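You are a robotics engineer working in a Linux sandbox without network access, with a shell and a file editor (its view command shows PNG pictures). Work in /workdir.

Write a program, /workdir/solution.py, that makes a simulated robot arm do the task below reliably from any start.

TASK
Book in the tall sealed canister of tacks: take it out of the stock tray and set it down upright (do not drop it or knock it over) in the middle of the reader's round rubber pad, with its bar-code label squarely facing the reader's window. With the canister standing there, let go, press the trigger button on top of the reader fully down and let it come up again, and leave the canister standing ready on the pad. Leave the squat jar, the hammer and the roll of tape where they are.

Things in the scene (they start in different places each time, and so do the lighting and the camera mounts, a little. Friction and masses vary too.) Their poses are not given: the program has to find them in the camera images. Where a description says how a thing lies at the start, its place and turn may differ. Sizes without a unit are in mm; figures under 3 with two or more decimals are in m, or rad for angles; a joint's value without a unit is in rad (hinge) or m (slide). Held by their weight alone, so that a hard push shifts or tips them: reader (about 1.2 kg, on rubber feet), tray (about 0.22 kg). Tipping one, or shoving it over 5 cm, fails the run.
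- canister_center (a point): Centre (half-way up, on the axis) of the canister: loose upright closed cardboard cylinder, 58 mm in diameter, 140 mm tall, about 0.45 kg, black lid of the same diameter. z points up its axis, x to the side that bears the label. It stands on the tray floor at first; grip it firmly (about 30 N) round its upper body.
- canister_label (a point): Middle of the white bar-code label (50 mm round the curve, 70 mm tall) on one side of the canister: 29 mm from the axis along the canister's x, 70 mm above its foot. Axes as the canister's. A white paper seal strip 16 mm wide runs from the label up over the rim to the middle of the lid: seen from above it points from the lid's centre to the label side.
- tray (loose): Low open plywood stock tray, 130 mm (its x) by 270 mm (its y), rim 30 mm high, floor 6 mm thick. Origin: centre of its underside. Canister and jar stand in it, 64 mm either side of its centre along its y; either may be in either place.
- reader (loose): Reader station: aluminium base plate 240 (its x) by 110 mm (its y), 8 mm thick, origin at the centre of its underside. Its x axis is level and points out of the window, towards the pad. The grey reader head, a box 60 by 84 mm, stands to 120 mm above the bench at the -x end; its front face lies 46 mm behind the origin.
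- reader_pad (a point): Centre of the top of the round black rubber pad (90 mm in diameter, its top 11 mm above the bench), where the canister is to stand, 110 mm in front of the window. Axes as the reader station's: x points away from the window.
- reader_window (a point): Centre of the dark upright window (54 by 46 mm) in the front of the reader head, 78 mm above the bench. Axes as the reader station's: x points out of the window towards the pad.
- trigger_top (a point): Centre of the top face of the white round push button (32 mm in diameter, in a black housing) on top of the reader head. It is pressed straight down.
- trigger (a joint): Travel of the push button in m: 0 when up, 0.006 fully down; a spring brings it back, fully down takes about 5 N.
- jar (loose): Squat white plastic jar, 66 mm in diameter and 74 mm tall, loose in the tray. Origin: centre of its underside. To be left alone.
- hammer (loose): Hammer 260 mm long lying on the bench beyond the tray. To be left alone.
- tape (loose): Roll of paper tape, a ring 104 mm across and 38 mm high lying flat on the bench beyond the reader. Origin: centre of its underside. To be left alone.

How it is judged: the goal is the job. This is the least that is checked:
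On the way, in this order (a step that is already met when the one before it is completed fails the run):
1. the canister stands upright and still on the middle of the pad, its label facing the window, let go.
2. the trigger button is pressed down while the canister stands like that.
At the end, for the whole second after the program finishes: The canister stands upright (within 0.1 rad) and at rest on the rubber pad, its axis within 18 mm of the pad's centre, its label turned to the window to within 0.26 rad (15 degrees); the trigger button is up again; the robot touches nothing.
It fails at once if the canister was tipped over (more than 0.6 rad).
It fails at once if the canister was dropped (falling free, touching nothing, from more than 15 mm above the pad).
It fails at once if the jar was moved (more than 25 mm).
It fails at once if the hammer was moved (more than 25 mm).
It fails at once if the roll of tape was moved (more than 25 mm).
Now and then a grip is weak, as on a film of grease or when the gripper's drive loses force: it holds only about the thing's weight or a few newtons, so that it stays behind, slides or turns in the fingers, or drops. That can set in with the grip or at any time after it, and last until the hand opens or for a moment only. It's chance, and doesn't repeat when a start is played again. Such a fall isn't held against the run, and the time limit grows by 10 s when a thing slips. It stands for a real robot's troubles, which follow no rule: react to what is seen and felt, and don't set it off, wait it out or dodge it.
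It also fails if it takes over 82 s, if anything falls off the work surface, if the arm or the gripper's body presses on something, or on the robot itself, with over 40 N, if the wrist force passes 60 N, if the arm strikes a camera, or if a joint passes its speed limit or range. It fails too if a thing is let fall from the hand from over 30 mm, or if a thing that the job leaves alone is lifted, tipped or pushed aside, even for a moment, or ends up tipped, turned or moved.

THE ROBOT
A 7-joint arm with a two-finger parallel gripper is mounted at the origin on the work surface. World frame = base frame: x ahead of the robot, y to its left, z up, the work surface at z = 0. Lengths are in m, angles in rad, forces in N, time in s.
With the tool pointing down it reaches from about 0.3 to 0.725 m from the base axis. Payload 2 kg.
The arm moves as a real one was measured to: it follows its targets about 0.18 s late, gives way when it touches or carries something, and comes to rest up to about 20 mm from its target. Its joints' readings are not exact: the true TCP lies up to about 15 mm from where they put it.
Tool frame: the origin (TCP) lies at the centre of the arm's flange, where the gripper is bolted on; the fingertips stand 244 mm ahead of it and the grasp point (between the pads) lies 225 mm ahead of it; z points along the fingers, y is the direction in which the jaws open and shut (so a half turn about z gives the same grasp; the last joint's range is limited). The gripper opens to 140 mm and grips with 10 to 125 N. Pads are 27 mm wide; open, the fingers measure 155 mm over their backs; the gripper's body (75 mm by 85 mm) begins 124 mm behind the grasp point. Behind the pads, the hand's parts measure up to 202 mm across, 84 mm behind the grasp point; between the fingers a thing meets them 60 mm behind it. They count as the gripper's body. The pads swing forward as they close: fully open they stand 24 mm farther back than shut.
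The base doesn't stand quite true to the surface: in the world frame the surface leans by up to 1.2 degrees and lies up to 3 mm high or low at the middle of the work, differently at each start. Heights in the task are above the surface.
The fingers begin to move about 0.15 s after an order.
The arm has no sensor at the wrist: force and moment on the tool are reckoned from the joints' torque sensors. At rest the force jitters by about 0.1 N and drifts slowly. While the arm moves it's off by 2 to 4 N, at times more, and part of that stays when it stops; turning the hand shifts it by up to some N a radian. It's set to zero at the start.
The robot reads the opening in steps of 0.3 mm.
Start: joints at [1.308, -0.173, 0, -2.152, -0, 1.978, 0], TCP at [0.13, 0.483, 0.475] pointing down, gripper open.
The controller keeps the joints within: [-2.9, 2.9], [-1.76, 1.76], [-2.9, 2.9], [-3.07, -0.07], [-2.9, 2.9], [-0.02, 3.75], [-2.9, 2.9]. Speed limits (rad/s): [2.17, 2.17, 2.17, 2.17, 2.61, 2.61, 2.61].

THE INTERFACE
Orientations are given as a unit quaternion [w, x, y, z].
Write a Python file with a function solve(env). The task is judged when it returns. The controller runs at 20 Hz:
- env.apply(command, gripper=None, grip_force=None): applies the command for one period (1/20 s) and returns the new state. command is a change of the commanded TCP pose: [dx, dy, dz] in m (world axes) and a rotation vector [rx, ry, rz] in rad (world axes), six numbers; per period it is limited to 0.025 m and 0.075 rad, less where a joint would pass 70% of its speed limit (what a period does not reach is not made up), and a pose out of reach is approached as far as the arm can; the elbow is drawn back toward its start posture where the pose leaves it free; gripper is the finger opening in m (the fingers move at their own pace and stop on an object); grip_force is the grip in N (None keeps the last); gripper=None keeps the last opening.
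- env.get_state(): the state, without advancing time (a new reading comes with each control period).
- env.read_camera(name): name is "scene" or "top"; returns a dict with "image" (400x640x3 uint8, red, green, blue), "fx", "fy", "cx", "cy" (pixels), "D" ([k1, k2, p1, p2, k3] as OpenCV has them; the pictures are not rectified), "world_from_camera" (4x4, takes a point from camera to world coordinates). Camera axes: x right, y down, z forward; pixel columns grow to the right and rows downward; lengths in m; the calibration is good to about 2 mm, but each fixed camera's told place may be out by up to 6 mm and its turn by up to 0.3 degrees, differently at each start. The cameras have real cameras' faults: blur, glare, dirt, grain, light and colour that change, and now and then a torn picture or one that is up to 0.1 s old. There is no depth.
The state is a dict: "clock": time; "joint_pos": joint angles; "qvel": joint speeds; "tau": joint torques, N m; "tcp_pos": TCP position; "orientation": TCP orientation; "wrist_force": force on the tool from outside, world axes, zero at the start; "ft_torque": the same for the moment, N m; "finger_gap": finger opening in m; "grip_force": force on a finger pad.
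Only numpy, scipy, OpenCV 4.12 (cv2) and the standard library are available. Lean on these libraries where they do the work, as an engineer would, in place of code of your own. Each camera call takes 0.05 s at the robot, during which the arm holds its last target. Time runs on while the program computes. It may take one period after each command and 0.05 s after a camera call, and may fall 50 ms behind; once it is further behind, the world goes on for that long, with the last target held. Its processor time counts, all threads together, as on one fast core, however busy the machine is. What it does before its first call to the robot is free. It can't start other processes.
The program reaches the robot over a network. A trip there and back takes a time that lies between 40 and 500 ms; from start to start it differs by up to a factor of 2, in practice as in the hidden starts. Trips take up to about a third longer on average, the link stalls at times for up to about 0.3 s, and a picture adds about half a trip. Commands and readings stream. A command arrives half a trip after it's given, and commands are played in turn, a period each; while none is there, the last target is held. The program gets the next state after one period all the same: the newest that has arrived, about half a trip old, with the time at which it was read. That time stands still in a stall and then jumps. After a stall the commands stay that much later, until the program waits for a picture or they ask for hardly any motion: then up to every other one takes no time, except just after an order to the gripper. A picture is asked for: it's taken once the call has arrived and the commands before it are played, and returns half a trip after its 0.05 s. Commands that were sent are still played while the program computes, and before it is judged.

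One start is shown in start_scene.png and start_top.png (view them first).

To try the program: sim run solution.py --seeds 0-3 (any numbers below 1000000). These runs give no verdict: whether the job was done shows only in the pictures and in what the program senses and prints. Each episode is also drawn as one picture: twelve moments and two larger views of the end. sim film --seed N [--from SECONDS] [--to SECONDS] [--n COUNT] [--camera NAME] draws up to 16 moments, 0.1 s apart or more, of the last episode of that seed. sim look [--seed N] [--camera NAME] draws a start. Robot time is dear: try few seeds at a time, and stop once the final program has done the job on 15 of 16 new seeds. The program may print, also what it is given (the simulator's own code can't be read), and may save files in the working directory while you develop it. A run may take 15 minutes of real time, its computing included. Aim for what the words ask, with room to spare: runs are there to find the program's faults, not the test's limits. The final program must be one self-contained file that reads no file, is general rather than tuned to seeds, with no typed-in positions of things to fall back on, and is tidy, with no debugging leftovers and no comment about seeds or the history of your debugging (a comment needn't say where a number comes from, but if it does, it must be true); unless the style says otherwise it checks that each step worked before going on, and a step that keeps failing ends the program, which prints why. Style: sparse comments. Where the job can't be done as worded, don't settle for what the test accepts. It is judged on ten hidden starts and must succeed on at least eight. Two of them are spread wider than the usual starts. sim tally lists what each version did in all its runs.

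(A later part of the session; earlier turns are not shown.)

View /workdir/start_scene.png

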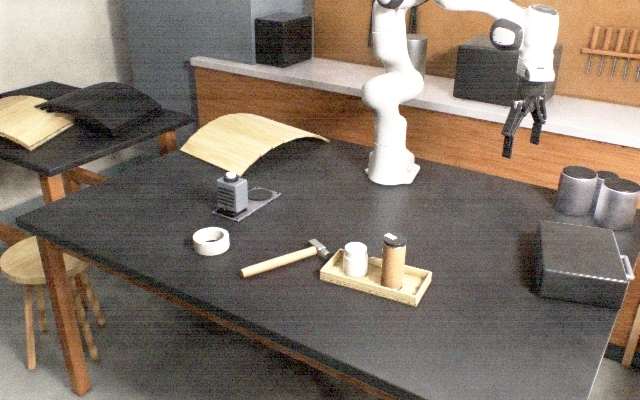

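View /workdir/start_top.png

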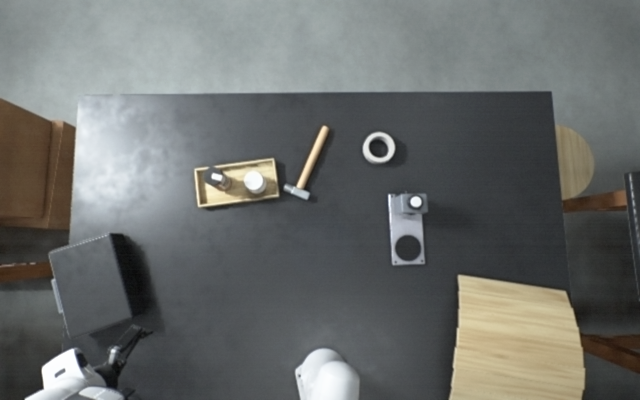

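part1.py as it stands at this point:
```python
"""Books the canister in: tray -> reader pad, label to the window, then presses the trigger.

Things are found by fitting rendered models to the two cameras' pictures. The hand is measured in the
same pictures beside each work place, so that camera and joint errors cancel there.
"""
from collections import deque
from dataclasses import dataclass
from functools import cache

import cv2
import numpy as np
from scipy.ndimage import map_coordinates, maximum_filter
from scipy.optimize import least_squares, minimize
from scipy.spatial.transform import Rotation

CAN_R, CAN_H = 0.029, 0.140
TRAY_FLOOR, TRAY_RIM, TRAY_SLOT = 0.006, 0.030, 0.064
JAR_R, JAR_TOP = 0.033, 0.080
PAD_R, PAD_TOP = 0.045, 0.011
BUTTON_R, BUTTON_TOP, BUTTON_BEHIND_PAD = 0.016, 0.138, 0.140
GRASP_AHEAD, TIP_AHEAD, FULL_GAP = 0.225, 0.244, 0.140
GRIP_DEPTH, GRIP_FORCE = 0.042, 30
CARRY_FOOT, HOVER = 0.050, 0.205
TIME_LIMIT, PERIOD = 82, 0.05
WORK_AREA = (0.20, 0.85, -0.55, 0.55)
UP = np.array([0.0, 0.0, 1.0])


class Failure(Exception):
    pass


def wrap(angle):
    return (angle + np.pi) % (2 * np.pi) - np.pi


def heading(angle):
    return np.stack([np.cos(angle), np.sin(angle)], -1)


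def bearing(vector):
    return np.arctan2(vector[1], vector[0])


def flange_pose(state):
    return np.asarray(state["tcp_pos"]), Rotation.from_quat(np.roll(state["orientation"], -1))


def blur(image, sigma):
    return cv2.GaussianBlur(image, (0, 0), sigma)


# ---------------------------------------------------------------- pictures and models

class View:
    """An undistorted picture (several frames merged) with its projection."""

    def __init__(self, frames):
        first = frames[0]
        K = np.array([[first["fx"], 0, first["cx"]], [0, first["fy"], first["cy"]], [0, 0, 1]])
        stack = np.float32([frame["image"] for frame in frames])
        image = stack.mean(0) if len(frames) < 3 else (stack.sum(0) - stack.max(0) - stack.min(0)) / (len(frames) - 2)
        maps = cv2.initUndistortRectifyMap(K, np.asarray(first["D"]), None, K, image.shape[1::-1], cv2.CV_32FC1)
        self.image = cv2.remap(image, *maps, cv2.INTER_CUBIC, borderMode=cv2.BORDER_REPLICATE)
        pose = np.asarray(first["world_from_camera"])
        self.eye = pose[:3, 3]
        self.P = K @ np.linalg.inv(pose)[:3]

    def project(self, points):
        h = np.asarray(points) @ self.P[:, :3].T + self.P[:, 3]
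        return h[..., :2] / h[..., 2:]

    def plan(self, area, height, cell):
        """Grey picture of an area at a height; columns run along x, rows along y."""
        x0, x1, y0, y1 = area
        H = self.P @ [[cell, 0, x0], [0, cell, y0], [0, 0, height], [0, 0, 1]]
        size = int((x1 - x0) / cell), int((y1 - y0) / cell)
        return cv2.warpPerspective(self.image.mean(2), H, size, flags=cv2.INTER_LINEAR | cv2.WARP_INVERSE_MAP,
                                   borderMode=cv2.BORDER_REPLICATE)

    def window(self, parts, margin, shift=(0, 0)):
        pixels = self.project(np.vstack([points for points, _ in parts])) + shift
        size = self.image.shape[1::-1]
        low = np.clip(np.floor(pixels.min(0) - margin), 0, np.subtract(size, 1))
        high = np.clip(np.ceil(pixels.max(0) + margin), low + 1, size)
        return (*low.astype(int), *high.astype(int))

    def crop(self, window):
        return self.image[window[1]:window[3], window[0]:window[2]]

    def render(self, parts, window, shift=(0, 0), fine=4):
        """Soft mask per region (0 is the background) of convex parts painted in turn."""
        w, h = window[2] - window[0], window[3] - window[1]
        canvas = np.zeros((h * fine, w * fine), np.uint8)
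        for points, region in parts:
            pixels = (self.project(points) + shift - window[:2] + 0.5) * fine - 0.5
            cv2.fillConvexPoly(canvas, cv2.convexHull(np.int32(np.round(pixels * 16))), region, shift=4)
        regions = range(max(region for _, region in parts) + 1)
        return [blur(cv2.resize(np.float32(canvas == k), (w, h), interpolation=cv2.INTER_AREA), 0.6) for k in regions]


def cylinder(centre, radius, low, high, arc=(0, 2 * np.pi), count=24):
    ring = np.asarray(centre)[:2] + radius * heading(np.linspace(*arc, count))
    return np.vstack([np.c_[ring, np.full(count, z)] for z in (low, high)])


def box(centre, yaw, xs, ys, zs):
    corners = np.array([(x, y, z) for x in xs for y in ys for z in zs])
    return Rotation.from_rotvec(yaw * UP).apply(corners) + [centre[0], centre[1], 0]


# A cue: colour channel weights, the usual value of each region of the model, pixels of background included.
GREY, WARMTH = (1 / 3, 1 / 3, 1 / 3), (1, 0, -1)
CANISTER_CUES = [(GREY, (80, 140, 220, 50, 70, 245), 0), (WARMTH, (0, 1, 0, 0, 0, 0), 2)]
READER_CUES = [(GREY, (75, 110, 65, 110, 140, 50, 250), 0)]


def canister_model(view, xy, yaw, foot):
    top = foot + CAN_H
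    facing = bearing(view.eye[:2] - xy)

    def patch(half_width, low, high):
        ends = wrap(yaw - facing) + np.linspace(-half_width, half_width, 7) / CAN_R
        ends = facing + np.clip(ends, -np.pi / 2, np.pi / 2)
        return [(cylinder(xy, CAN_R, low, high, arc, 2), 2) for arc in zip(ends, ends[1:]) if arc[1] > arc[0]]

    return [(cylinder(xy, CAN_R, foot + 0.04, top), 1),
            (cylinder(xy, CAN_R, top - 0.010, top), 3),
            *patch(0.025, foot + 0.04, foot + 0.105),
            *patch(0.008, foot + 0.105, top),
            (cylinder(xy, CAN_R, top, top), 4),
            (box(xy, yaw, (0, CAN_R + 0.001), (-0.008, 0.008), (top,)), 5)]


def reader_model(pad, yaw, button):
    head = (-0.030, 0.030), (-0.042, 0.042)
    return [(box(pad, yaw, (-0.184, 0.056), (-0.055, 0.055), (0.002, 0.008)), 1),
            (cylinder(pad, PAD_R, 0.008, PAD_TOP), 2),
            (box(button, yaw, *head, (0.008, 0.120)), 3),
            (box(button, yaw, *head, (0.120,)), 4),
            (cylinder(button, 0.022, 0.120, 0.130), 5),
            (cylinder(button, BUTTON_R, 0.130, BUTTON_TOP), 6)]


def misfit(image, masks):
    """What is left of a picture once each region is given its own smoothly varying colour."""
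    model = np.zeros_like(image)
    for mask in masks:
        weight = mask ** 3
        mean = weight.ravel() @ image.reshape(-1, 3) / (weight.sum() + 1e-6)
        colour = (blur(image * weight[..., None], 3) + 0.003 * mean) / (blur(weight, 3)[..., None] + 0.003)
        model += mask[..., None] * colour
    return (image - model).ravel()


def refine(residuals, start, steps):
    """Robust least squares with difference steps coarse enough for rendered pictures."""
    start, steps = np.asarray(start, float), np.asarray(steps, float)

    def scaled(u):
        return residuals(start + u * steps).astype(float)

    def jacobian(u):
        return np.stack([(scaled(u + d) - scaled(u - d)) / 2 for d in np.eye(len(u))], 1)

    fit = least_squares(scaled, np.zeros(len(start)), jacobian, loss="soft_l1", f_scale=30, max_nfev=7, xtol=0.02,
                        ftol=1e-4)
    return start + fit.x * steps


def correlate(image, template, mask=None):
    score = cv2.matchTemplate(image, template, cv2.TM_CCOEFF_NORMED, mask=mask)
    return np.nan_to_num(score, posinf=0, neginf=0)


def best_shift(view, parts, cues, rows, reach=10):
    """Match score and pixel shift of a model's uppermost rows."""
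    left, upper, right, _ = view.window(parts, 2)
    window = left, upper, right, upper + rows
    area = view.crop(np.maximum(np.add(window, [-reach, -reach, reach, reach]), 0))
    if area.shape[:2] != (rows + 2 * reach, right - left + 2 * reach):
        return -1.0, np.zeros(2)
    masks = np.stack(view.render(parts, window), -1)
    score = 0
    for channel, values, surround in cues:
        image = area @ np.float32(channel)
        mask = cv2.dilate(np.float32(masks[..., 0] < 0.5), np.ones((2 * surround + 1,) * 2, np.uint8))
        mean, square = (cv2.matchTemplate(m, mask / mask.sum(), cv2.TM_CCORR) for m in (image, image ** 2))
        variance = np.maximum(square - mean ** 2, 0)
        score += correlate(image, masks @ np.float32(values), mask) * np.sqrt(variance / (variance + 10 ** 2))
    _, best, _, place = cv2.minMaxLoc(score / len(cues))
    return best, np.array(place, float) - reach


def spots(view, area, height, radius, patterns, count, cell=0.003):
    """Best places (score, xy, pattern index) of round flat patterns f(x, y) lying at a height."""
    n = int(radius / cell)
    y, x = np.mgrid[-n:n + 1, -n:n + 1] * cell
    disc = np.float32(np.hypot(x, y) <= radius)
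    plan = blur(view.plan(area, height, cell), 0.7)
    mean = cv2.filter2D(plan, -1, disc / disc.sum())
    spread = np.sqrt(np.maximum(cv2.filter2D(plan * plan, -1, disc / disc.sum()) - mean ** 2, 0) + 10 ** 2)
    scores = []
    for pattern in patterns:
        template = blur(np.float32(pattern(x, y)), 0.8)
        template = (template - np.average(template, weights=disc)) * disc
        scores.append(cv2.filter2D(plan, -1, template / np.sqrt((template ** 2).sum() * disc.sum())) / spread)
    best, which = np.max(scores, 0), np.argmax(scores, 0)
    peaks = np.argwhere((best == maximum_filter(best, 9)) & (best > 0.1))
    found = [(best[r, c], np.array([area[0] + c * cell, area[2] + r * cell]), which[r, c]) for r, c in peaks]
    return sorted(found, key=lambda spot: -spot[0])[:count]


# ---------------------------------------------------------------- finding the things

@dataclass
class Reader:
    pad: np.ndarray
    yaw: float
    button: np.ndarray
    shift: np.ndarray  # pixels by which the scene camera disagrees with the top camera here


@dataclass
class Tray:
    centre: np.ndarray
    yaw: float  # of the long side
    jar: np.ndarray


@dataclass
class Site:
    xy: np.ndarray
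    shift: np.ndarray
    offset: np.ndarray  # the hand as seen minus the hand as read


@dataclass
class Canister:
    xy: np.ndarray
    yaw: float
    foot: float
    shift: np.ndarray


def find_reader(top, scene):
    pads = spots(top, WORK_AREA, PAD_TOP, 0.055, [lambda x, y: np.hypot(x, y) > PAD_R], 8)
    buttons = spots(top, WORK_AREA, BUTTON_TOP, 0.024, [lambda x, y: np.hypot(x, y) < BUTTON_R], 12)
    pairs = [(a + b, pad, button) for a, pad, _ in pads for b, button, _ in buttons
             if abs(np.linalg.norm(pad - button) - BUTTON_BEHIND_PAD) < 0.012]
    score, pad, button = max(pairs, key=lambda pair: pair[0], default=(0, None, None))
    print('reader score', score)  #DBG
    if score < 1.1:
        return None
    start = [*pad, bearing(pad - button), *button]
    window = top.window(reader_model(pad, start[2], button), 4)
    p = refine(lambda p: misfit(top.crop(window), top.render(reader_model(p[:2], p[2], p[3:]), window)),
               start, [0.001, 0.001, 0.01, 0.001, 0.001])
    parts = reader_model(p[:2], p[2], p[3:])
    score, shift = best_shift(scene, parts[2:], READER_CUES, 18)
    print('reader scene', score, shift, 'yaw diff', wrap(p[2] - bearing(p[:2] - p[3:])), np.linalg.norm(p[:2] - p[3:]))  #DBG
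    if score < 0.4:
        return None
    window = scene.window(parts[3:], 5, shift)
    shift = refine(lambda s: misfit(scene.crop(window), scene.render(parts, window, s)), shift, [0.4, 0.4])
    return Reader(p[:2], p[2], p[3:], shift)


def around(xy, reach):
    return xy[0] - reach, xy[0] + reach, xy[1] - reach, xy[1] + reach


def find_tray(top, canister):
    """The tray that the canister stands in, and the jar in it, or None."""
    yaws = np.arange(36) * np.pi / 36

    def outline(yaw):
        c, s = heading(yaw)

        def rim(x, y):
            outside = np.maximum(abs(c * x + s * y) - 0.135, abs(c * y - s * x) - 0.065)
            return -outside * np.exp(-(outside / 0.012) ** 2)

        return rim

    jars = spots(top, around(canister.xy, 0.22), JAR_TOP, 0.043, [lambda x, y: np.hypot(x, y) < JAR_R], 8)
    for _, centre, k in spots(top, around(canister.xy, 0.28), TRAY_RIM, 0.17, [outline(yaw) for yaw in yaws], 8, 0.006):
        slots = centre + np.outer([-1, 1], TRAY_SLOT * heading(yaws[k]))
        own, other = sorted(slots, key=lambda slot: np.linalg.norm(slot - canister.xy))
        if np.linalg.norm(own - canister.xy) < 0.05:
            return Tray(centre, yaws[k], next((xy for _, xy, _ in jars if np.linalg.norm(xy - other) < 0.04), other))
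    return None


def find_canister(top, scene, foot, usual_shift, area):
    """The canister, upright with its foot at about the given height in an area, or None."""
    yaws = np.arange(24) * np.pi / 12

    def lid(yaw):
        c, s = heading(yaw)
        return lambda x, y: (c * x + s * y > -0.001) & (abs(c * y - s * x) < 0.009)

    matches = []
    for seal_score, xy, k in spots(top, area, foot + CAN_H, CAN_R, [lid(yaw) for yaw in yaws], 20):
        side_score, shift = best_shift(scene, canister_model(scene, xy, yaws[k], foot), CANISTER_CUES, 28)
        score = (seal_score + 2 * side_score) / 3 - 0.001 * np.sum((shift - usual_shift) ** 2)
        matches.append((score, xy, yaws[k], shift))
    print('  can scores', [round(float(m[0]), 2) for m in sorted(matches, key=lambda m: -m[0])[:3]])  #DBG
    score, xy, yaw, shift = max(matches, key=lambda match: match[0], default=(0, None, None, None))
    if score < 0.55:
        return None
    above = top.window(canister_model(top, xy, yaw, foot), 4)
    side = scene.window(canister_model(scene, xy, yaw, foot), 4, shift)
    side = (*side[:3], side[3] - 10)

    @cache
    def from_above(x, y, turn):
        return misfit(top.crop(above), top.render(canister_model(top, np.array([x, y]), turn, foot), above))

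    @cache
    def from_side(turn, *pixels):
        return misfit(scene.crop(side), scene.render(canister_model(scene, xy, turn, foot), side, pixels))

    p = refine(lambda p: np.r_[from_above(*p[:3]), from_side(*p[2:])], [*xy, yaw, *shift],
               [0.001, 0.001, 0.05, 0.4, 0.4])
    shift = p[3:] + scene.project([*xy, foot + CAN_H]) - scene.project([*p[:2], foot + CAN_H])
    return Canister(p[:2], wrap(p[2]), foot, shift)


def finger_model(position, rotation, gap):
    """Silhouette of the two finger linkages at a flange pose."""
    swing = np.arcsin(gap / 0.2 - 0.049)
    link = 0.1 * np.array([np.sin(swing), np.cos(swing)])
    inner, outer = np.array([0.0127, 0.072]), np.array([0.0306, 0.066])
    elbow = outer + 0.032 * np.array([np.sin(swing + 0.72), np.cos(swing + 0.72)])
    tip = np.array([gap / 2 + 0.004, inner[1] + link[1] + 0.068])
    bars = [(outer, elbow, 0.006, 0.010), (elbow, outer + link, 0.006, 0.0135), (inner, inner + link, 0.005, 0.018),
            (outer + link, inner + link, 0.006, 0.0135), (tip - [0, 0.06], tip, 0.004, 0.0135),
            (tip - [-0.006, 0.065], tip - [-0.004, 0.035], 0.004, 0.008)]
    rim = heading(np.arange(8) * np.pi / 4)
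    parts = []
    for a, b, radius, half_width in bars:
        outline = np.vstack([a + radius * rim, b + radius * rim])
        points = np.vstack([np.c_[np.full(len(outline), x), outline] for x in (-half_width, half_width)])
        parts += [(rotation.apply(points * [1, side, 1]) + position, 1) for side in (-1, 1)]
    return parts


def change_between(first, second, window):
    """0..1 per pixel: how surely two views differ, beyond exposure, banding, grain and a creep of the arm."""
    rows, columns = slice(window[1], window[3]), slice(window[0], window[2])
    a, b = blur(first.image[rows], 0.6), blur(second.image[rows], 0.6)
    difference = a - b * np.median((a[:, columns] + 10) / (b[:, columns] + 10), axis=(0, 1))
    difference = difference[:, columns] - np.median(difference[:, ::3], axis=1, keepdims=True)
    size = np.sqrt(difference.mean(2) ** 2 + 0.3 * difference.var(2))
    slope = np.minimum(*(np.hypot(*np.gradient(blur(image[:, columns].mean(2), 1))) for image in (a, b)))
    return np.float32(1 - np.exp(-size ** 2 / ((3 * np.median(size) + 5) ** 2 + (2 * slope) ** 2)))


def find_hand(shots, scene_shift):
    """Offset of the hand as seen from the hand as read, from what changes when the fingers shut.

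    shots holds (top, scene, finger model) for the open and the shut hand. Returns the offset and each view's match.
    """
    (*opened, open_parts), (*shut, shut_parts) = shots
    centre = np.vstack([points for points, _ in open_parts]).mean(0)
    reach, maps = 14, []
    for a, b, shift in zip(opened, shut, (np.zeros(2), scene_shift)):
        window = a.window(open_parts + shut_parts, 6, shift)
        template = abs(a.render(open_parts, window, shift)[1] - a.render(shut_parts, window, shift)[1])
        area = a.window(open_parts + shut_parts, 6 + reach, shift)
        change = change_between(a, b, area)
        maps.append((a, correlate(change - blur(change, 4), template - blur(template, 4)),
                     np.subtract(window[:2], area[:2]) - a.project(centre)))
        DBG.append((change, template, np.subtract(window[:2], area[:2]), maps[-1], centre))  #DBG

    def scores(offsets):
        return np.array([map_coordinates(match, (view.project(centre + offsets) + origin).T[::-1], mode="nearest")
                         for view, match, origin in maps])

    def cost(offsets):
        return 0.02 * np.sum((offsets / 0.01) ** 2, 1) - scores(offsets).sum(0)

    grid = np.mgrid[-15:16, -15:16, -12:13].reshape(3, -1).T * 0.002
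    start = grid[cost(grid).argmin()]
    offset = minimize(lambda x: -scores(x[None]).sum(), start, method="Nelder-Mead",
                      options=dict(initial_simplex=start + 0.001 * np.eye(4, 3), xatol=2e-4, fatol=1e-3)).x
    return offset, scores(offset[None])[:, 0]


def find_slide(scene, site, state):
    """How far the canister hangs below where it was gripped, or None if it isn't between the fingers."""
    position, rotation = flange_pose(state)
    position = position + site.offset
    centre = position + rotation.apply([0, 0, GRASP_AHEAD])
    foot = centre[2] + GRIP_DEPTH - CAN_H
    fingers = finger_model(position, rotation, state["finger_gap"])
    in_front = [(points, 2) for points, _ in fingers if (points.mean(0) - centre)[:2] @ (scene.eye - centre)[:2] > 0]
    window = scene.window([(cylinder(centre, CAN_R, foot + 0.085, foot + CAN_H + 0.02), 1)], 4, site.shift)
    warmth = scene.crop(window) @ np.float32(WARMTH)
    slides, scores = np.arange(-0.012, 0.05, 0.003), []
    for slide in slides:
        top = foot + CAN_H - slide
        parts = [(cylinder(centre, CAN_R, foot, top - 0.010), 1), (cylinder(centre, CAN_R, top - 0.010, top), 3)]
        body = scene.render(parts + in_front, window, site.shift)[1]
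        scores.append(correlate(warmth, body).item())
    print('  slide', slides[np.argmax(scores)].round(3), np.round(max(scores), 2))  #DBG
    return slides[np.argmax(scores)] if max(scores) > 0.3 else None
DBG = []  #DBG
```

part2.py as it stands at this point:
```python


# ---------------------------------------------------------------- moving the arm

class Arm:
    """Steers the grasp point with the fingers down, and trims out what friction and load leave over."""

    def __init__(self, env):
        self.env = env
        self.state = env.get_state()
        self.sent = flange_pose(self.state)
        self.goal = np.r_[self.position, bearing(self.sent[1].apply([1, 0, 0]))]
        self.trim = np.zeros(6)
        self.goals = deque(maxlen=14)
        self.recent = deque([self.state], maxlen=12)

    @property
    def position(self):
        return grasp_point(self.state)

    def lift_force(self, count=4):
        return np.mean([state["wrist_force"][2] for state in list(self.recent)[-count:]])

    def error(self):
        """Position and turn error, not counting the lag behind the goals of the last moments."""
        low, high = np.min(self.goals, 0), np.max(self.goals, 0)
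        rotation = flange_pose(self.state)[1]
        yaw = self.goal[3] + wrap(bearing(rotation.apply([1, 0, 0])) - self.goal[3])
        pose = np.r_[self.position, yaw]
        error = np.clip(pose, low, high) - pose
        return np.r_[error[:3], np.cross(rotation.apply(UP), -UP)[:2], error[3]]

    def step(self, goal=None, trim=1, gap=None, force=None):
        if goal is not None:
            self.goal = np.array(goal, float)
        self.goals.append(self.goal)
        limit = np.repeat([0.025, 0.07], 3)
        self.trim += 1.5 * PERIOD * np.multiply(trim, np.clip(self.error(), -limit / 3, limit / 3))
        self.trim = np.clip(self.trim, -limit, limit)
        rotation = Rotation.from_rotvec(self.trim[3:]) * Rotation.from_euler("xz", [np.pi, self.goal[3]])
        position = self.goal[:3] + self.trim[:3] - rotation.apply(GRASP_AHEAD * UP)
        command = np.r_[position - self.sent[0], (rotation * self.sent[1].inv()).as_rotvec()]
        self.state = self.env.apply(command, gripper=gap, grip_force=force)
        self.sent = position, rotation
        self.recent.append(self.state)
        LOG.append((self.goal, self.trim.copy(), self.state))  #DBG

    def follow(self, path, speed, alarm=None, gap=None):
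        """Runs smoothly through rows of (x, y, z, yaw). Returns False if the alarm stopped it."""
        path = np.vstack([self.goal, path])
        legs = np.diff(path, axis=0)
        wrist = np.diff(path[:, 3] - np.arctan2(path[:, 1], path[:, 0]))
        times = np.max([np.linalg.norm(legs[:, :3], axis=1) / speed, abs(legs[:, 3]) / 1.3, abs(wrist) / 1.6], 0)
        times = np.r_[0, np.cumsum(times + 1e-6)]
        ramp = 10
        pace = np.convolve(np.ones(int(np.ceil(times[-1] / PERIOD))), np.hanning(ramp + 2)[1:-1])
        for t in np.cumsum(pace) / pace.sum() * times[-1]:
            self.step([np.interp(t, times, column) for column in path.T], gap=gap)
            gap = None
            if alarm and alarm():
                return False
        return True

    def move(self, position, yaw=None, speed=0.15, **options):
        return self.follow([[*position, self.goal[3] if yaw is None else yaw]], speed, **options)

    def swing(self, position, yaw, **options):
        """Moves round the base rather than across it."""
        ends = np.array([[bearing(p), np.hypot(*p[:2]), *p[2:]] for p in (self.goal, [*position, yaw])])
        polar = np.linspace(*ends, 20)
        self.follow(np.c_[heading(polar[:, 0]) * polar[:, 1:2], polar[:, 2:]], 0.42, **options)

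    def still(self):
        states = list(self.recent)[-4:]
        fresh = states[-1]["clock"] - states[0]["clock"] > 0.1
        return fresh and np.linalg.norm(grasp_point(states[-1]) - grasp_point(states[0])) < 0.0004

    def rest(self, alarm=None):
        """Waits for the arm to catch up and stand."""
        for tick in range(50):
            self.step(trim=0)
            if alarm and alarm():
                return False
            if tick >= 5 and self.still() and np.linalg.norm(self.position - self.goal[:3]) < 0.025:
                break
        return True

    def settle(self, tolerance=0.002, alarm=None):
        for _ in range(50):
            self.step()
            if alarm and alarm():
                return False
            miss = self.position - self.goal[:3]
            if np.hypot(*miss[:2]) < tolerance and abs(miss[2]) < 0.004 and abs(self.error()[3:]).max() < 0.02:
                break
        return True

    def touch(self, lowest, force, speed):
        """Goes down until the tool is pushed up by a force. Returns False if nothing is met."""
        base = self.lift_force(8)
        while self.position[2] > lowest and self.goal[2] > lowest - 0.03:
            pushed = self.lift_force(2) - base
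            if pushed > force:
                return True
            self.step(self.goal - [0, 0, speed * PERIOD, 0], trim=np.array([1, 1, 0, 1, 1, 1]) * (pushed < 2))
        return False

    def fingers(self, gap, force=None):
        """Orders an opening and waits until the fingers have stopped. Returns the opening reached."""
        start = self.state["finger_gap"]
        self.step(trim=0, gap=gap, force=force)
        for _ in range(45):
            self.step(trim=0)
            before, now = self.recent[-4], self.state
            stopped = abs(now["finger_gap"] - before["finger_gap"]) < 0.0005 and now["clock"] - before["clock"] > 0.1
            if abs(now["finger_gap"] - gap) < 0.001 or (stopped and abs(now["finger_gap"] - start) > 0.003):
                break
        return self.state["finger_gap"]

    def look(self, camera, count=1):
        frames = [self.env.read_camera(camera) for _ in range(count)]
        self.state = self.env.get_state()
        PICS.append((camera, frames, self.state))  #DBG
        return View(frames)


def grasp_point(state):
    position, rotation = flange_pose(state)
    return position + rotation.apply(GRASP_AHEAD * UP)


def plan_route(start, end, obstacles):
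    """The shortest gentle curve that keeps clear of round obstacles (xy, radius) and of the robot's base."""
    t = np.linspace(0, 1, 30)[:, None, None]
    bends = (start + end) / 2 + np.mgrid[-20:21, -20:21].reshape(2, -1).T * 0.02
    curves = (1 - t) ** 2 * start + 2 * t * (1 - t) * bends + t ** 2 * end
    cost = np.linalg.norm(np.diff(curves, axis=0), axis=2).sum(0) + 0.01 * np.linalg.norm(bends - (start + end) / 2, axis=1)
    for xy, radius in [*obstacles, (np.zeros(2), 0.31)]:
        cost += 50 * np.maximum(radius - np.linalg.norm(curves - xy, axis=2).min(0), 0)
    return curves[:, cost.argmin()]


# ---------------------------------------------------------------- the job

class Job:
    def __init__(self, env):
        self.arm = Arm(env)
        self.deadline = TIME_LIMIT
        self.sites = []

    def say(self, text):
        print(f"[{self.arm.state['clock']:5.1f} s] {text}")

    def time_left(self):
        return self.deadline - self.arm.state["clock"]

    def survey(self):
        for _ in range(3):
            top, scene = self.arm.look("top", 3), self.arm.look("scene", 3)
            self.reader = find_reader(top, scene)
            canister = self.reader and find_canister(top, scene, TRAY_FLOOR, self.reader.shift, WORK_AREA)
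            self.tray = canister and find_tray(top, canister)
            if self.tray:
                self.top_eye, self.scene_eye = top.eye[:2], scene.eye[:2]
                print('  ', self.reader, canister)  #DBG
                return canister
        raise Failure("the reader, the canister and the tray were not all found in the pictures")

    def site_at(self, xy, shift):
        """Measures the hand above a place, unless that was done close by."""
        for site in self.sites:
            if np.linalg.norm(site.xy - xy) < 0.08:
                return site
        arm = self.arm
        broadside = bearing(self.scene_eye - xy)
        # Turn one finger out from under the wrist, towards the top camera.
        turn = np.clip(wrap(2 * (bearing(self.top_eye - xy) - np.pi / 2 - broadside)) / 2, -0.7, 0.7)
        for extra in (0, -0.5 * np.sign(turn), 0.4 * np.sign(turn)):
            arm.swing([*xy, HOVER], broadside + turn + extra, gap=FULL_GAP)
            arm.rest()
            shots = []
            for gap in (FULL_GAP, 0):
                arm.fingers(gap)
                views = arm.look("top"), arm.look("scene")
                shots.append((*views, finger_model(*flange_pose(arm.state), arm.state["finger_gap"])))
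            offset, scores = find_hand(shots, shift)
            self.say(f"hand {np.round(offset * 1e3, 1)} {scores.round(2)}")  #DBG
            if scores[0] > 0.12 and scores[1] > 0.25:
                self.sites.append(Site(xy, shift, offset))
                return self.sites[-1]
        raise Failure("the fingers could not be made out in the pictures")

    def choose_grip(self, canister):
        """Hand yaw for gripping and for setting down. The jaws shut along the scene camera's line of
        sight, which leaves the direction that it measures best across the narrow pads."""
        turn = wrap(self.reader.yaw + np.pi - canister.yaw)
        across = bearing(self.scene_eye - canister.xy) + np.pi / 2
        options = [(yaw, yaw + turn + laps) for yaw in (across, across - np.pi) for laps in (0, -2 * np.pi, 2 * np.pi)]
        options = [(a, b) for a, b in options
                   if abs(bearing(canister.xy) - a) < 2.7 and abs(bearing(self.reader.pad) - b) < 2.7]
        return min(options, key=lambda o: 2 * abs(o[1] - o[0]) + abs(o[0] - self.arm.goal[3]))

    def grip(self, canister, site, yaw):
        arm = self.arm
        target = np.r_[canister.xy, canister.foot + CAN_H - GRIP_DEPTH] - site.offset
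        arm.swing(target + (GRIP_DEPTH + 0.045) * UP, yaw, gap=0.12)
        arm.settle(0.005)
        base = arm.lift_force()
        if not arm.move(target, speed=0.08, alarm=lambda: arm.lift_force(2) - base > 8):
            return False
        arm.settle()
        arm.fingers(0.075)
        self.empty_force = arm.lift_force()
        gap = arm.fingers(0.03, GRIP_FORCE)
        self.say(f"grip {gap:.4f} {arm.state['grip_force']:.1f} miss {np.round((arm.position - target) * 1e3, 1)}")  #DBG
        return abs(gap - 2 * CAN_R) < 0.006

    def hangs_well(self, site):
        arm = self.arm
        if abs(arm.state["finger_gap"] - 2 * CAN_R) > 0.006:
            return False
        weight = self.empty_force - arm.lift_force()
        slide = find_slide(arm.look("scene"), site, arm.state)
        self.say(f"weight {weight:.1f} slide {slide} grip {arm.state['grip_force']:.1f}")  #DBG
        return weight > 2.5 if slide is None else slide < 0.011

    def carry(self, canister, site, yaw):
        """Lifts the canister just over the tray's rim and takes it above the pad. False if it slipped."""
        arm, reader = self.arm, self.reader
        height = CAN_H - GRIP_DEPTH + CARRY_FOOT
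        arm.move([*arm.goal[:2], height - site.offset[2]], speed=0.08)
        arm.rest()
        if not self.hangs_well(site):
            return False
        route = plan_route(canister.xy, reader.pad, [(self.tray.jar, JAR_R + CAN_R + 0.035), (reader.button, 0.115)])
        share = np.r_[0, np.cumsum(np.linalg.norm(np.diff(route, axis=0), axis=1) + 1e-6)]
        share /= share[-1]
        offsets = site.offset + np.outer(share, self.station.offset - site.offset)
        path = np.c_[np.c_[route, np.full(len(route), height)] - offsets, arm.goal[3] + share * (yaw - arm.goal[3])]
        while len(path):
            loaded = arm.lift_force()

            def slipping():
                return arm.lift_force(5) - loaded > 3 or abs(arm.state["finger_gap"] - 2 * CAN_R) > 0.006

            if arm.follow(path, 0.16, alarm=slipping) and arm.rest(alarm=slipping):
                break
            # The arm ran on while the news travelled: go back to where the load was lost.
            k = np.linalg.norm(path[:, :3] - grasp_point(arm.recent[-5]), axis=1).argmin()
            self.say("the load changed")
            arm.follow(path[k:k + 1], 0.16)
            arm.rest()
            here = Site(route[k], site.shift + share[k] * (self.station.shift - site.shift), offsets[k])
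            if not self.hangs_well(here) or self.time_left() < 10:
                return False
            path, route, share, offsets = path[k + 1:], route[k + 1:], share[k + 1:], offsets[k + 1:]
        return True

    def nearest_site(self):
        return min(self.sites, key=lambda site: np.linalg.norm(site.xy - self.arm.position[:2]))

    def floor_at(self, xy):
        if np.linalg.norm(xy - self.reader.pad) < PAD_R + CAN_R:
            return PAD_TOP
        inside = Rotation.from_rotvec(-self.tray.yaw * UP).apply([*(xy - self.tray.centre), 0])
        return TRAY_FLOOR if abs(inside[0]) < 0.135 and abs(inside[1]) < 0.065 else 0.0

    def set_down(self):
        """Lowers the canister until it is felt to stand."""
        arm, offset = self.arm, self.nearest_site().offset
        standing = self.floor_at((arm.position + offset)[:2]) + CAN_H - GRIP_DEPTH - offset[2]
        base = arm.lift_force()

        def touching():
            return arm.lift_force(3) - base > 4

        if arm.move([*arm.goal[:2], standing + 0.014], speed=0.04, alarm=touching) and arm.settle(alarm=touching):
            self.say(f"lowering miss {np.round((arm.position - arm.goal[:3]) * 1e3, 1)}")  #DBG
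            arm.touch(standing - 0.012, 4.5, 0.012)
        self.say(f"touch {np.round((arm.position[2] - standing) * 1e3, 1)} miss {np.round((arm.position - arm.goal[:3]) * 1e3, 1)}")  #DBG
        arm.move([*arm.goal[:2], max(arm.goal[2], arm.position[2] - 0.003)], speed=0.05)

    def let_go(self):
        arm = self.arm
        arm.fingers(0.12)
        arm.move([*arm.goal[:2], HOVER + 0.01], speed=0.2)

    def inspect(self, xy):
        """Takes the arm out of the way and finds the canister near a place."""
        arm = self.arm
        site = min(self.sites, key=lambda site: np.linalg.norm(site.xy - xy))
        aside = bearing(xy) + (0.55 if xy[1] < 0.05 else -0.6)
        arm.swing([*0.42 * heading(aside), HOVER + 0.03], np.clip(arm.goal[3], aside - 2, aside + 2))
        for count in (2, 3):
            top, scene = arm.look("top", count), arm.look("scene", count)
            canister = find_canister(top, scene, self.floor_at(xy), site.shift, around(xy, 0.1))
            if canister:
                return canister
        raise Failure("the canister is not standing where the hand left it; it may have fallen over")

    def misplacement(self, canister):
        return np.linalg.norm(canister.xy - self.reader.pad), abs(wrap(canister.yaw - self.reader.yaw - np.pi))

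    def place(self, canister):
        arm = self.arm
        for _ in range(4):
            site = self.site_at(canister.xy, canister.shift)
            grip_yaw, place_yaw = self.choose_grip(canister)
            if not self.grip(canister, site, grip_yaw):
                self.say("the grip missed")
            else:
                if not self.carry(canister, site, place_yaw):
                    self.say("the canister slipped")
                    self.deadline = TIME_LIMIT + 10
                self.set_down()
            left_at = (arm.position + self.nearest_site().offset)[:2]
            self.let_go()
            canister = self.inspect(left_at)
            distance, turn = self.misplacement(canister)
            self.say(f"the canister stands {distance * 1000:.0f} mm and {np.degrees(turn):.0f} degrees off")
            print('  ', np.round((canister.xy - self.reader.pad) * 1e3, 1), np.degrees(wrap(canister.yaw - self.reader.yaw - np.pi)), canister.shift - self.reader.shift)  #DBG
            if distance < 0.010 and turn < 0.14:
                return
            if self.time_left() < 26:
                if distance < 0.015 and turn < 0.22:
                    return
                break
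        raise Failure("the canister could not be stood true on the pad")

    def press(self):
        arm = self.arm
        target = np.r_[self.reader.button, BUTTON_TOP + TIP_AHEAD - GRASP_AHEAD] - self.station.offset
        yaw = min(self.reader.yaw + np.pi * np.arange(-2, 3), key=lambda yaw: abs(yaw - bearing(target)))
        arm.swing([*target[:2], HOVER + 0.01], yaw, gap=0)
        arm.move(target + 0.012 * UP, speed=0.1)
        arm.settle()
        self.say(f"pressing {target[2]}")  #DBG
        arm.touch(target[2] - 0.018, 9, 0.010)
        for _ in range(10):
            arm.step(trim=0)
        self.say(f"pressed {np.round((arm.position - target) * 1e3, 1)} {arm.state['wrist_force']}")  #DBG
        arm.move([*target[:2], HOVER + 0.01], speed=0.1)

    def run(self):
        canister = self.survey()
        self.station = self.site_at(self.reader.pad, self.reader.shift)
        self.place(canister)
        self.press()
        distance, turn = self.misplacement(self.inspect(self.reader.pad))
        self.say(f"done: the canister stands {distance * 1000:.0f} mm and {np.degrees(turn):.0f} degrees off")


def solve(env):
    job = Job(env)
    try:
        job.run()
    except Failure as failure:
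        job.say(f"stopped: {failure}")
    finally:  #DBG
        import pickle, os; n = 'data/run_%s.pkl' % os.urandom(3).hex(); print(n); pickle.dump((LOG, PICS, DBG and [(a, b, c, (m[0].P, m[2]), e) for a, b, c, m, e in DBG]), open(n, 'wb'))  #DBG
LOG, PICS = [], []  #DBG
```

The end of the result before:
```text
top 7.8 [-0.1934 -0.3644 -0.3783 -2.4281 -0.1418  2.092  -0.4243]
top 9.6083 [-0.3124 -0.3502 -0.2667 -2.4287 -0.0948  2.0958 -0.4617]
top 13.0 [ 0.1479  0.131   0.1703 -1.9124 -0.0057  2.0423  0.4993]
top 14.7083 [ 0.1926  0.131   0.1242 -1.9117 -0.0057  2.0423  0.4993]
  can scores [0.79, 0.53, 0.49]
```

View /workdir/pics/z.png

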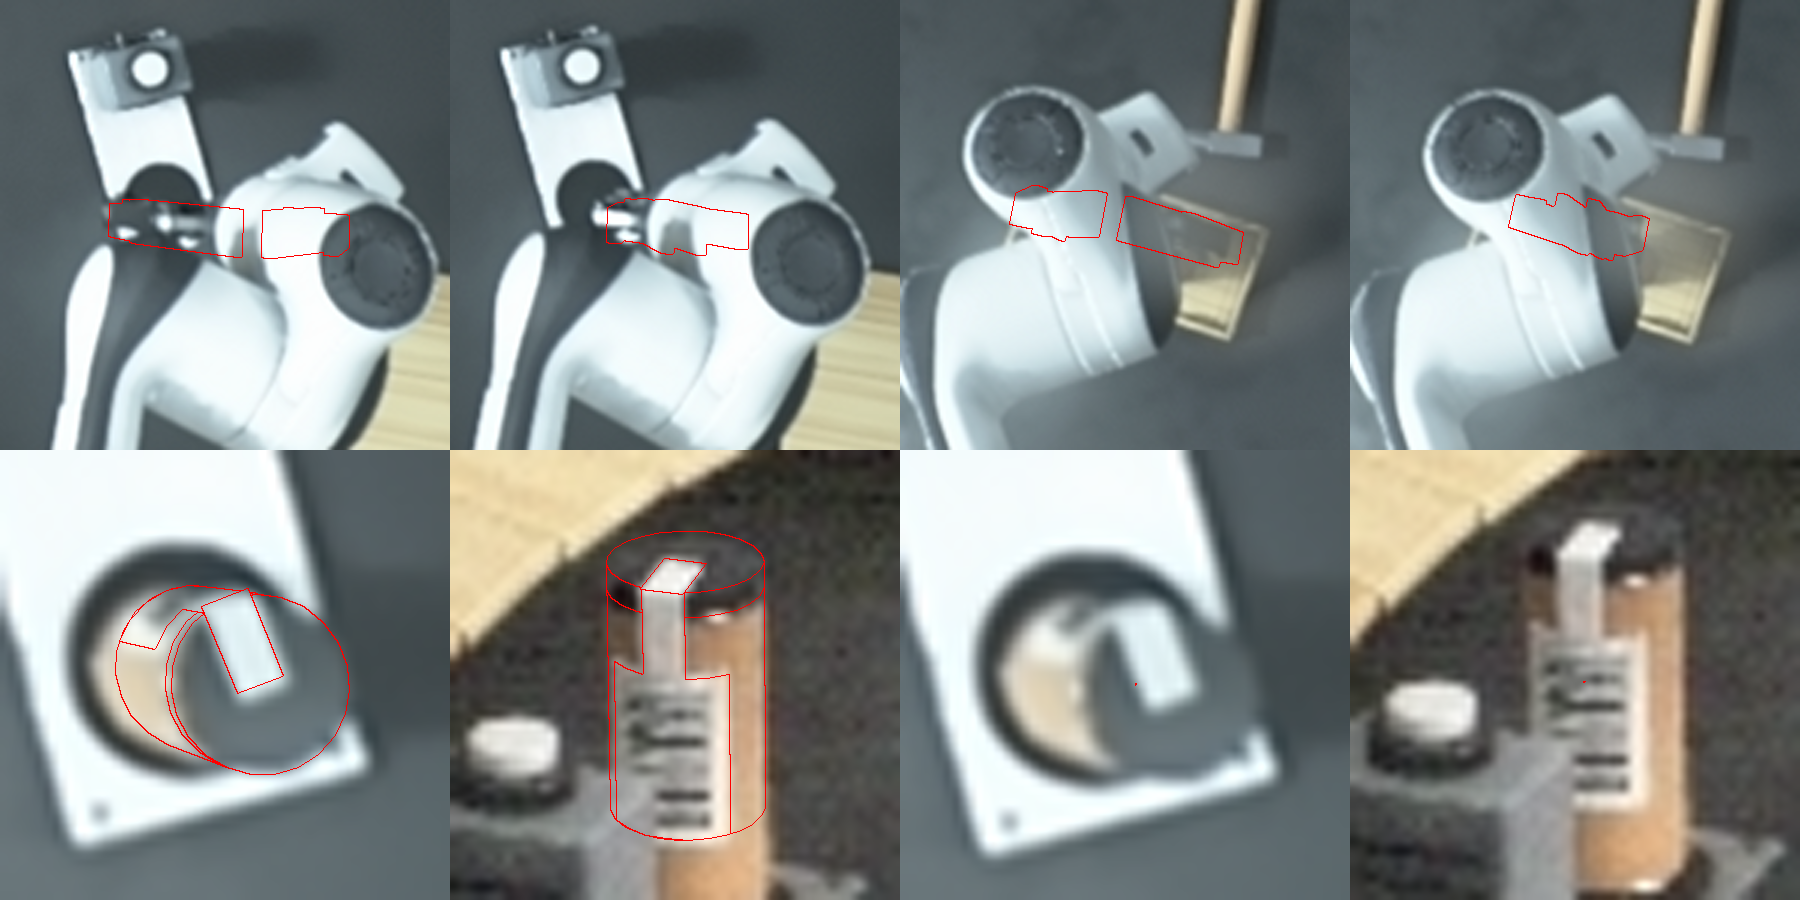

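```bash
cd /workdir; python3 - <<'E'
s=open('part1.py').read()
s=s.replace("0.016, 0.138, 0.140","0.016, 0.141, 0.140").replace("0.022, 0.120, 0.130), 5","0.022, 0.120, 0.132), 5").replace("BUTTON_R, 0.130, BUTTON_TOP","BUTTON_R, 0.132, BUTTON_TOP")
s=s.replace("0.042, 30","0.047, 30").replace("0.050, 0.205","0.046, 0.205")
s=s.replace("def patch(half_width, low, high):","def patch(half_width, low, high, region=2):").replace("arc, 2), 2) for arc","arc, 2), region) for arc")
s=s.replace("(cylinder(xy, CAN_R, foot + 0.04, top), 1)","(cylinder(xy, CAN_R, foot, top), 1)").replace("*patch(0.025, foot + 0.04, foot + 0.105),","*patch(0.025, foot + 0.035, foot + 0.105),\n            *patch(0.019, foot + 0.042, foot + 0.098, 6),")
s=s.replace("(box(xy, yaw, (0, CAN_R + 0.001)","(box(xy, yaw, (-0.001, CAN_R + 0.001)")
s=s.replace("50, 70, 245), 0), (WARMTH, (0, 1, 0, 0, 0, 0), 2)","50, 70, 245, 170), 0), (WARMTH, (0, 1, 0, 0, 0, 0, 0), 2)")
s=s.replace("template = abs","template = abs").replace("masks @ np.float32(values)","masks @ np.float32(values[:masks.shape[2]])")
s=s.replace("side = (*side[:3], side[3] - 10)","side = (*side[:3], side[1] + 40)")
open('part1.py','w').write(s)
s=open('part2.py').read()
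s=s.replace('''        self.trim += 1.5 * PERIOD * np.multiply(trim, np.clip(self.error(), -limit / 3, limit / 3))
        self.trim = np.clip(self.trim, -limit, limit)
''','''        # Corrections that are still on their way are not made a second time.
        self.corrections.append(0.2 * np.multiply(trim, np.clip(self.error(), -limit / 2, limit / 2) - sum(self.corrections)))
        self.trim = np.clip(self.trim + self.corrections[-1], -limit, limit)
''').replace("        self.goals = deque","        self.corrections = deque(maxlen=11)\n        self.goals = deque")
a=s.index("        broadside = bearing");b=s.index("            offset, scores")
s=s[:a]+'''        # One finger points towards the top camera and away from the forearm, so that both cameras see it.
        side = np.sign(self.top_eye[1] - xy[1])
        for turn in (0.25, 0.6, -0.05):
            arm.swing([*xy, HOVER], -side * turn, gap=FULL_GAP)
            arm.rest()
            scene, top = arm.look("scene"), arm.look("top")
            shots = [(top, scene, finger_model(*flange_pose(arm.state), arm.state["finger_gap"]))]
            arm.fingers(0)
            top, scene = arm.look("top"), arm.look("scene")
            shots.append((top, scene, finger_model(*flange_pose(arm.state), arm.state["finger_gap"])))
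'''+s[b:]
s=s.replace("self.site_at(self.reader.pad, self.reader.shift)","self.site_at((self.reader.pad + self.reader.button) / 2, self.reader.shift)").replace("site.xy - xy) < 0.08","site.xy - xy) < 0.12")
s=s.replace('''        arm.move([*arm.goal[:2], height - site.offset[2]], speed=0.08)
''','''        arm.trim[2] += LOAD_SAG
        arm.move([*arm.goal[:2], height - site.offset[2]], speed=0.08)
''')
s=s.replace("np.full(len(route), height)]","heights]").replace('''        path = np.c_[np.c_[route''','''        heights = height - 0.016 * np.clip(1 - np.linalg.norm(route - reader.pad, axis=1) / 0.06, 0, 1)
        path = np.c_[np.c_[route''')
a=s.index("    def set_down");b=s.index("    def let_go")
s=s[:a]+'''    def set_down(self):
        """Lowers the canister until it is felt to stand."""
        arm, offset = self.arm, self.nearest_site().offset
        standing = self.floor_at((arm.position + offset)[:2]) + CAN_H - GRIP_DEPTH - offset[2]
        base = arm.lift_force(8)

        def touching():
            return arm.lift_force(3) - base > 3.5

        if self.holding() and self.empty_force - base > 1.5:
            above = [*arm.goal[:2], min(arm.goal[2], standing + 0.012)]
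            if arm.move(above, speed=0.04, alarm=touching) and arm.settle(0.003, alarm=touching):
                self.say(f"lowering miss {np.round((arm.position - arm.goal[:3]) * 1e3, 1)}")  #DBG
                arm.touch(standing - 0.012, base + 3.5, 0.015)
        self.say(f"touch {np.round((arm.position[2] - standing) * 1e3, 1)} miss {np.round((arm.position - arm.goal[:3]) * 1e3, 1)}")  #DBG
        arm.trim[2] = 0
        arm.move([*arm.goal[:2], arm.position[2] - 0.002], speed=0.1)

'''+s[b:]
a=s.index("    def touch");b=s.index("    def fingers")
s=s[:a]+'''    def touch(self, lowest, force, speed):
        """Goes down until the tool is pushed up with a force. Returns the heights and forces felt on the way."""
        felt, base = [], self.lift_force(8)
        while self.position[2] > lowest and self.goal[2] > lowest - 0.03 and self.lift_force(2) < force:
            free = self.lift_force(3) - base < 1.5
            self.step(self.goal - [0, 0, speed * PERIOD, 0], trim=np.array([1, 1, 0, 1, 1, 1]) * free)
            felt.append((self.position[2], self.lift_force(1)))
        return np.reshape(felt, (-1, 2)).T

'''+s[b:]
s=s.replace("return abs(gap - 2 * CAN_R) < 0.006\n","return self.holding()\n").replace('''if abs(arm.state["finger_gap"] - 2 * CAN_R) > 0.006:''',"if not self.holding():").replace('''abs(arm.state["finger_gap"] - 2 * CAN_R) > 0.006''',"not self.holding()")
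s=s.replace("gap = arm.fingers(0.03","arm.fingers(0.03").replace("grip {gap:.4f}","grip {arm.state['finger_gap']:.4f}")
s=s.replace("    def hangs_well",'''    def holding(self):
        return abs(self.arm.state["finger_gap"] - 2 * CAN_R) < 0.006

    def hangs_well''')
a=s.index("    def press");b=s.index("    def run")
s=s[:a]+'''    def press(self):
        """Presses until the spring has been felt to give and the button to stop hard."""
        arm, site = self.arm, self.station
        for attempt in range(3):
            if attempt:
                self.sites.remove(site)
                site = self.site_at(self.reader.button, self.reader.shift)
            target = np.r_[self.reader.button, BUTTON_TOP + TIP_AHEAD - GRASP_AHEAD] - site.offset
            arm.swing(target + 0.04 * UP, np.clip(arm.goal[3], bearing(target) - 2, bearing(target) + 2), gap=0)
            arm.move(target + 0.010 * UP, speed=0.08)
            arm.settle(0.003)
            free = arm.lift_force(10)
            heights, forces = arm.touch(target[2] - 0.018, free + 8.5, 0.015)
            arm.rest()
            bottom, push = arm.position[2], arm.lift_force() - free
            stroke = forces[(heights > bottom + 0.001) & (heights < bottom + 0.005)] - free
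            self.say(f"pressed {np.round((arm.position - target) * 1e3, 1)} {push:.1f} stroke {stroke.mean():.1f} {len(stroke)}")  #DBG
            arm.move([*target[:2], HOVER + 0.01], speed=0.15)
            if push > 7 and len(stroke) and stroke.mean() > 0.8:
                return
            self.say("the button was not felt to go fully down")
            if self.time_left() < 15:
                break
        raise Failure("the button could not be pressed")

'''+s[b:]
s=s.replace('''            if not self.grip(canister, site, grip_yaw):
                self.say("the grip missed")
            else:
                if not self.carry(canister, site, place_yaw):
''','''            carried = False
            if not self.grip(canister, site, grip_yaw):
                self.say("the grip missed")
            else:
                carried = self.carry(canister, site, place_yaw)
                if not carried:
''').replace('''            distance, turn = self.misplacement(canister)
''','''            if carried and np.linalg.norm(canister.xy - left_at) < 0.02:
                self.station.offset[:2] += 0.6 * (canister.xy - left_at)
            distance, turn = self.misplacement(canister)
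''')
open('part2.py','w').write(s)
E
sed -i 's/^TIME_LIMIT, PERIOD/LOAD_SAG = 0.007\nTIME_LIMIT, PERIOD/; s/^@dataclass$/@dataclass(eq=False)/' part1.py
cat part1.py part2.py > dev.py; sim run dev.py --seeds 1-4 | grep -v "reader sc"
```

```text
seed 1: ran (40.98 s, 2.05 s of it while the program computed)
  peaks (forces smoothed over 0.04 s; joint_speed as a share of its limit): {'wrist_N': 14.06, 'joint_speed': 0.49}
  printed:
      can scores [0.9, 0.55, 0.44]
       Reader(pad=array([ 0.37236138, -0.23721013]), yaw=np.float64(2.8889184090774083), button=array([ 0.51176519, -0.27207991]), shift=array([-3.79967804,  2.30557371])) Canister(xy=array([0.4931906, 0.0939763]), yaw=np.float64(1.543728952929146), foot=0.006, shift=array([-3.52736096,  1.95707023]))
    [  9.1 s] hand [-0.4 16.1  1.1] [0.18 0.62]
    [ 13.7 s] hand [-5.2 14.7 -0.3] [0.36 0.45]
    [ 18.3 s] grip 0.0575 31.6 miss [-0.9  0.5  0.6]
      slide 0.003 0.7
    [ 20.1 s] weight 5.5 slide 0.0029999999999999957 grip 31.4
    [ 24.9 s] lowering miss [-2.8 -0.2  0.7]
    [ 25.8 s] touch 5.2 miss [-0.5 -0.3  6.7]
      can scores [0.9, 0.66, 0.59]
    [ 30.5 s] the canister stands 1 mm and 1 degrees off
       [-0.9 -0.3] -1.2792896305914623 [ 0.57451724 -0.96481796]
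    [ 35.6 s] pressed [ 0.6  0.4 -3.1] 11.2 stroke 3.6 12
      can scores [0.91, 0.73, 0.61]
    [ 39.1 s] done: the canister stands 1 mm and 1 degrees off
    data/run_7f0e7e.pkl
seed 2: ran (65.9 s, 1.93 s of it while the program computed)
  peaks (forces smoothed over 0.04 s; joint_speed as a share of its limit): {'wrist_N': 12.85, 'joint_speed': 0.61}
  printed:
      can scores [0.83, 0.48, 0.42]
       Reader(pad=array([ 0.5168734 , -0.29881099]), yaw=np.float64(-2.8119171720645237), button=array([ 0.65059264, -0.2549061 ]), shift=array([3.0021834 , 3.39999404])) Canister(xy=array([0.59967973, 0.16893798]), yaw=np.float64(1.2509381695528852), foot=0.006, shift=array([3.00379165, 0.78855065]))
    [  8.9 s] hand [ 1.8  2.7 -1.8] [0.03 0.64]
    [ 12.1 s] hand [ 0.2  0.4 -4.7] [0.01 0.59]
    [ 15.5 s] hand [-3.9 -2.7 -5.3] [0.12 0.63]
    [ 20.4 s] hand [ 5.   9.2 -3.3] [0.25 0.55]
    [ 24.9 s] grip 0.0572 31.8 miss [ 0.1 -0.5  3.8]
      slide 0.006 0.56
    [ 26.7 s] weight 8.6 slide 0.005999999999999995 grip 31.4
    [ 32.6 s] lowering miss [0.5 2.2 0.4]
    [ 34.5 s] touch -4.1 miss [ 3.7 -2.4 12.4]
      can scores [0.71, 0.36, 0.35]
    [ 39.6 s] the canister stands 20 mm and 0 degrees off
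       [18.7  8.1] -0.057123508292503795 [0.02659287 0.11623394]
    [ 45.4 s] grip 0.0589 30.8 miss [ 1.1 -1.4  3.3]
      slide 0.009 0.13
    [ 47.3 s] weight 5.7 slide None grip 30.3
    [ 49.1 s] lowering miss [ 1.9 -0.5 -0.2]
    [ 50.0 s] touch 3.8 miss [0.2 0.3 5.3]
      can scores [0.71, 0.38, 0.35]
    [ 54.5 s] the canister stands 2 mm and 1 degrees off
       [-0.7  1.4] 1.0719330893000207 [0.04746151 0.17480609]
    [ 60.5 s] pressed [  0.7  -0.3 -14.2] 10.8 stroke 3.8 11
      can scores [0.72, 0.39, 0.31]
    [ 64.1 s] done: the canister stands 2 mm and 0 degrees off
    data/run_86b57d.pkl
seed 3: ran (40.86 s, 2.12 s of it while the program computed)
  peaks (forces smoothed over 0.04 s; joint_speed as a share of its limit): {'wrist_N': 13.24, 'joint_speed': 0.49}
  printed:
      can scores [0.83, 0.62, 0.5]
       Reader(pad=array([ 0.50437432, -0.115776  ]), yaw=np.float64(2.9883139653120994), button=array([ 0.64222102, -0.13795089]), shift=array([-0.00251793,  1.17125286])) Canister(xy=array([0.51585437, 0.09133389]), yaw=np.float64(1.093930282748131), foot=0.006, shift=array([0.2227312 , 1.35808937]))
    [  7.6 s] hand [3.2 5.4 0.4] [0.   0.53]
    [ 10.7 s] hand [ 4.1  3.7 -1.2] [0.15 0.48]
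    [ 15.0 s] hand [0.4 4.8 1.4] [0.43 0.48]
    [ 19.6 s] grip 0.0572 32.1 miss [ 1.2 -0.3  4.4]
      slide 0.006 0.5
    [ 21.2 s] weight 5.1 slide 0.005999999999999995 grip 31.8
    [ 24.5 s] lowering miss [-2.3 -0.5  3. ]
    [ 25.9 s] touch 1.2 miss [-0.6 -1.3  9.4]
      can scores [0.8, 0.57, 0.56]
    [ 30.1 s] the canister stands 5 mm and 1 degrees off
       [-4.  -2.7] -0.7682293021872459 [-0.06058124  0.66333274]
    [ 35.7 s] pressed [ 1.5  0.2 -7.5] 10.7 stroke 2.6 11
      can scores [0.81, 0.58, 0.55]
    [ 39.0 s] done: the canister stands 5 mm and 1 degrees off
    data/run_274dc5.pkl
seed 4: ran (17.12 s, 1.35 s of it while the program computed)
  peaks (forces smoothed over 0.04 s; joint_speed as a share of its limit): {'wrist_N': 3.8, 'joint_speed': 0.43}
  printed:
      can scores [0.8, 0.48, 0.47]
       Reader(pad=array([ 0.52207507, -0.32065794]), yaw=np.float64(-2.8083019269185026), button=array([ 0.65840417, -0.27372749]), shift=array([-1.81560877, -1.50757176])) Canister(xy=array([0.55590384, 0.06922535]), yaw=np.float64(0.5001405082721555), foot=0.006, shift=array([-0.58714743, -2.36873648]))
    [  9.3 s] hand [-9.5  0.8 -5. ] [0.02 0.65]
    [ 12.2 s] hand [ 3.4 13.5 -1.4] [0.05 0.54]
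    [ 15.7 s] hand [-6.1  4.7 -4.7] [0.05 0.61]
    [ 15.7 s] stopped: the fingers could not be made out in the pictures
    data/run_670621.pkl
seed 1 drawn, picture: /workdir/pics/film_20_1.png
seed 2 drawn, picture: /workdir/pics/film_20_2.png
seed 3 drawn, picture: /workdir/pics/film_20_3.png
seed 4 drawn, picture: /workdir/pics/film_20_4.png
4 run
```

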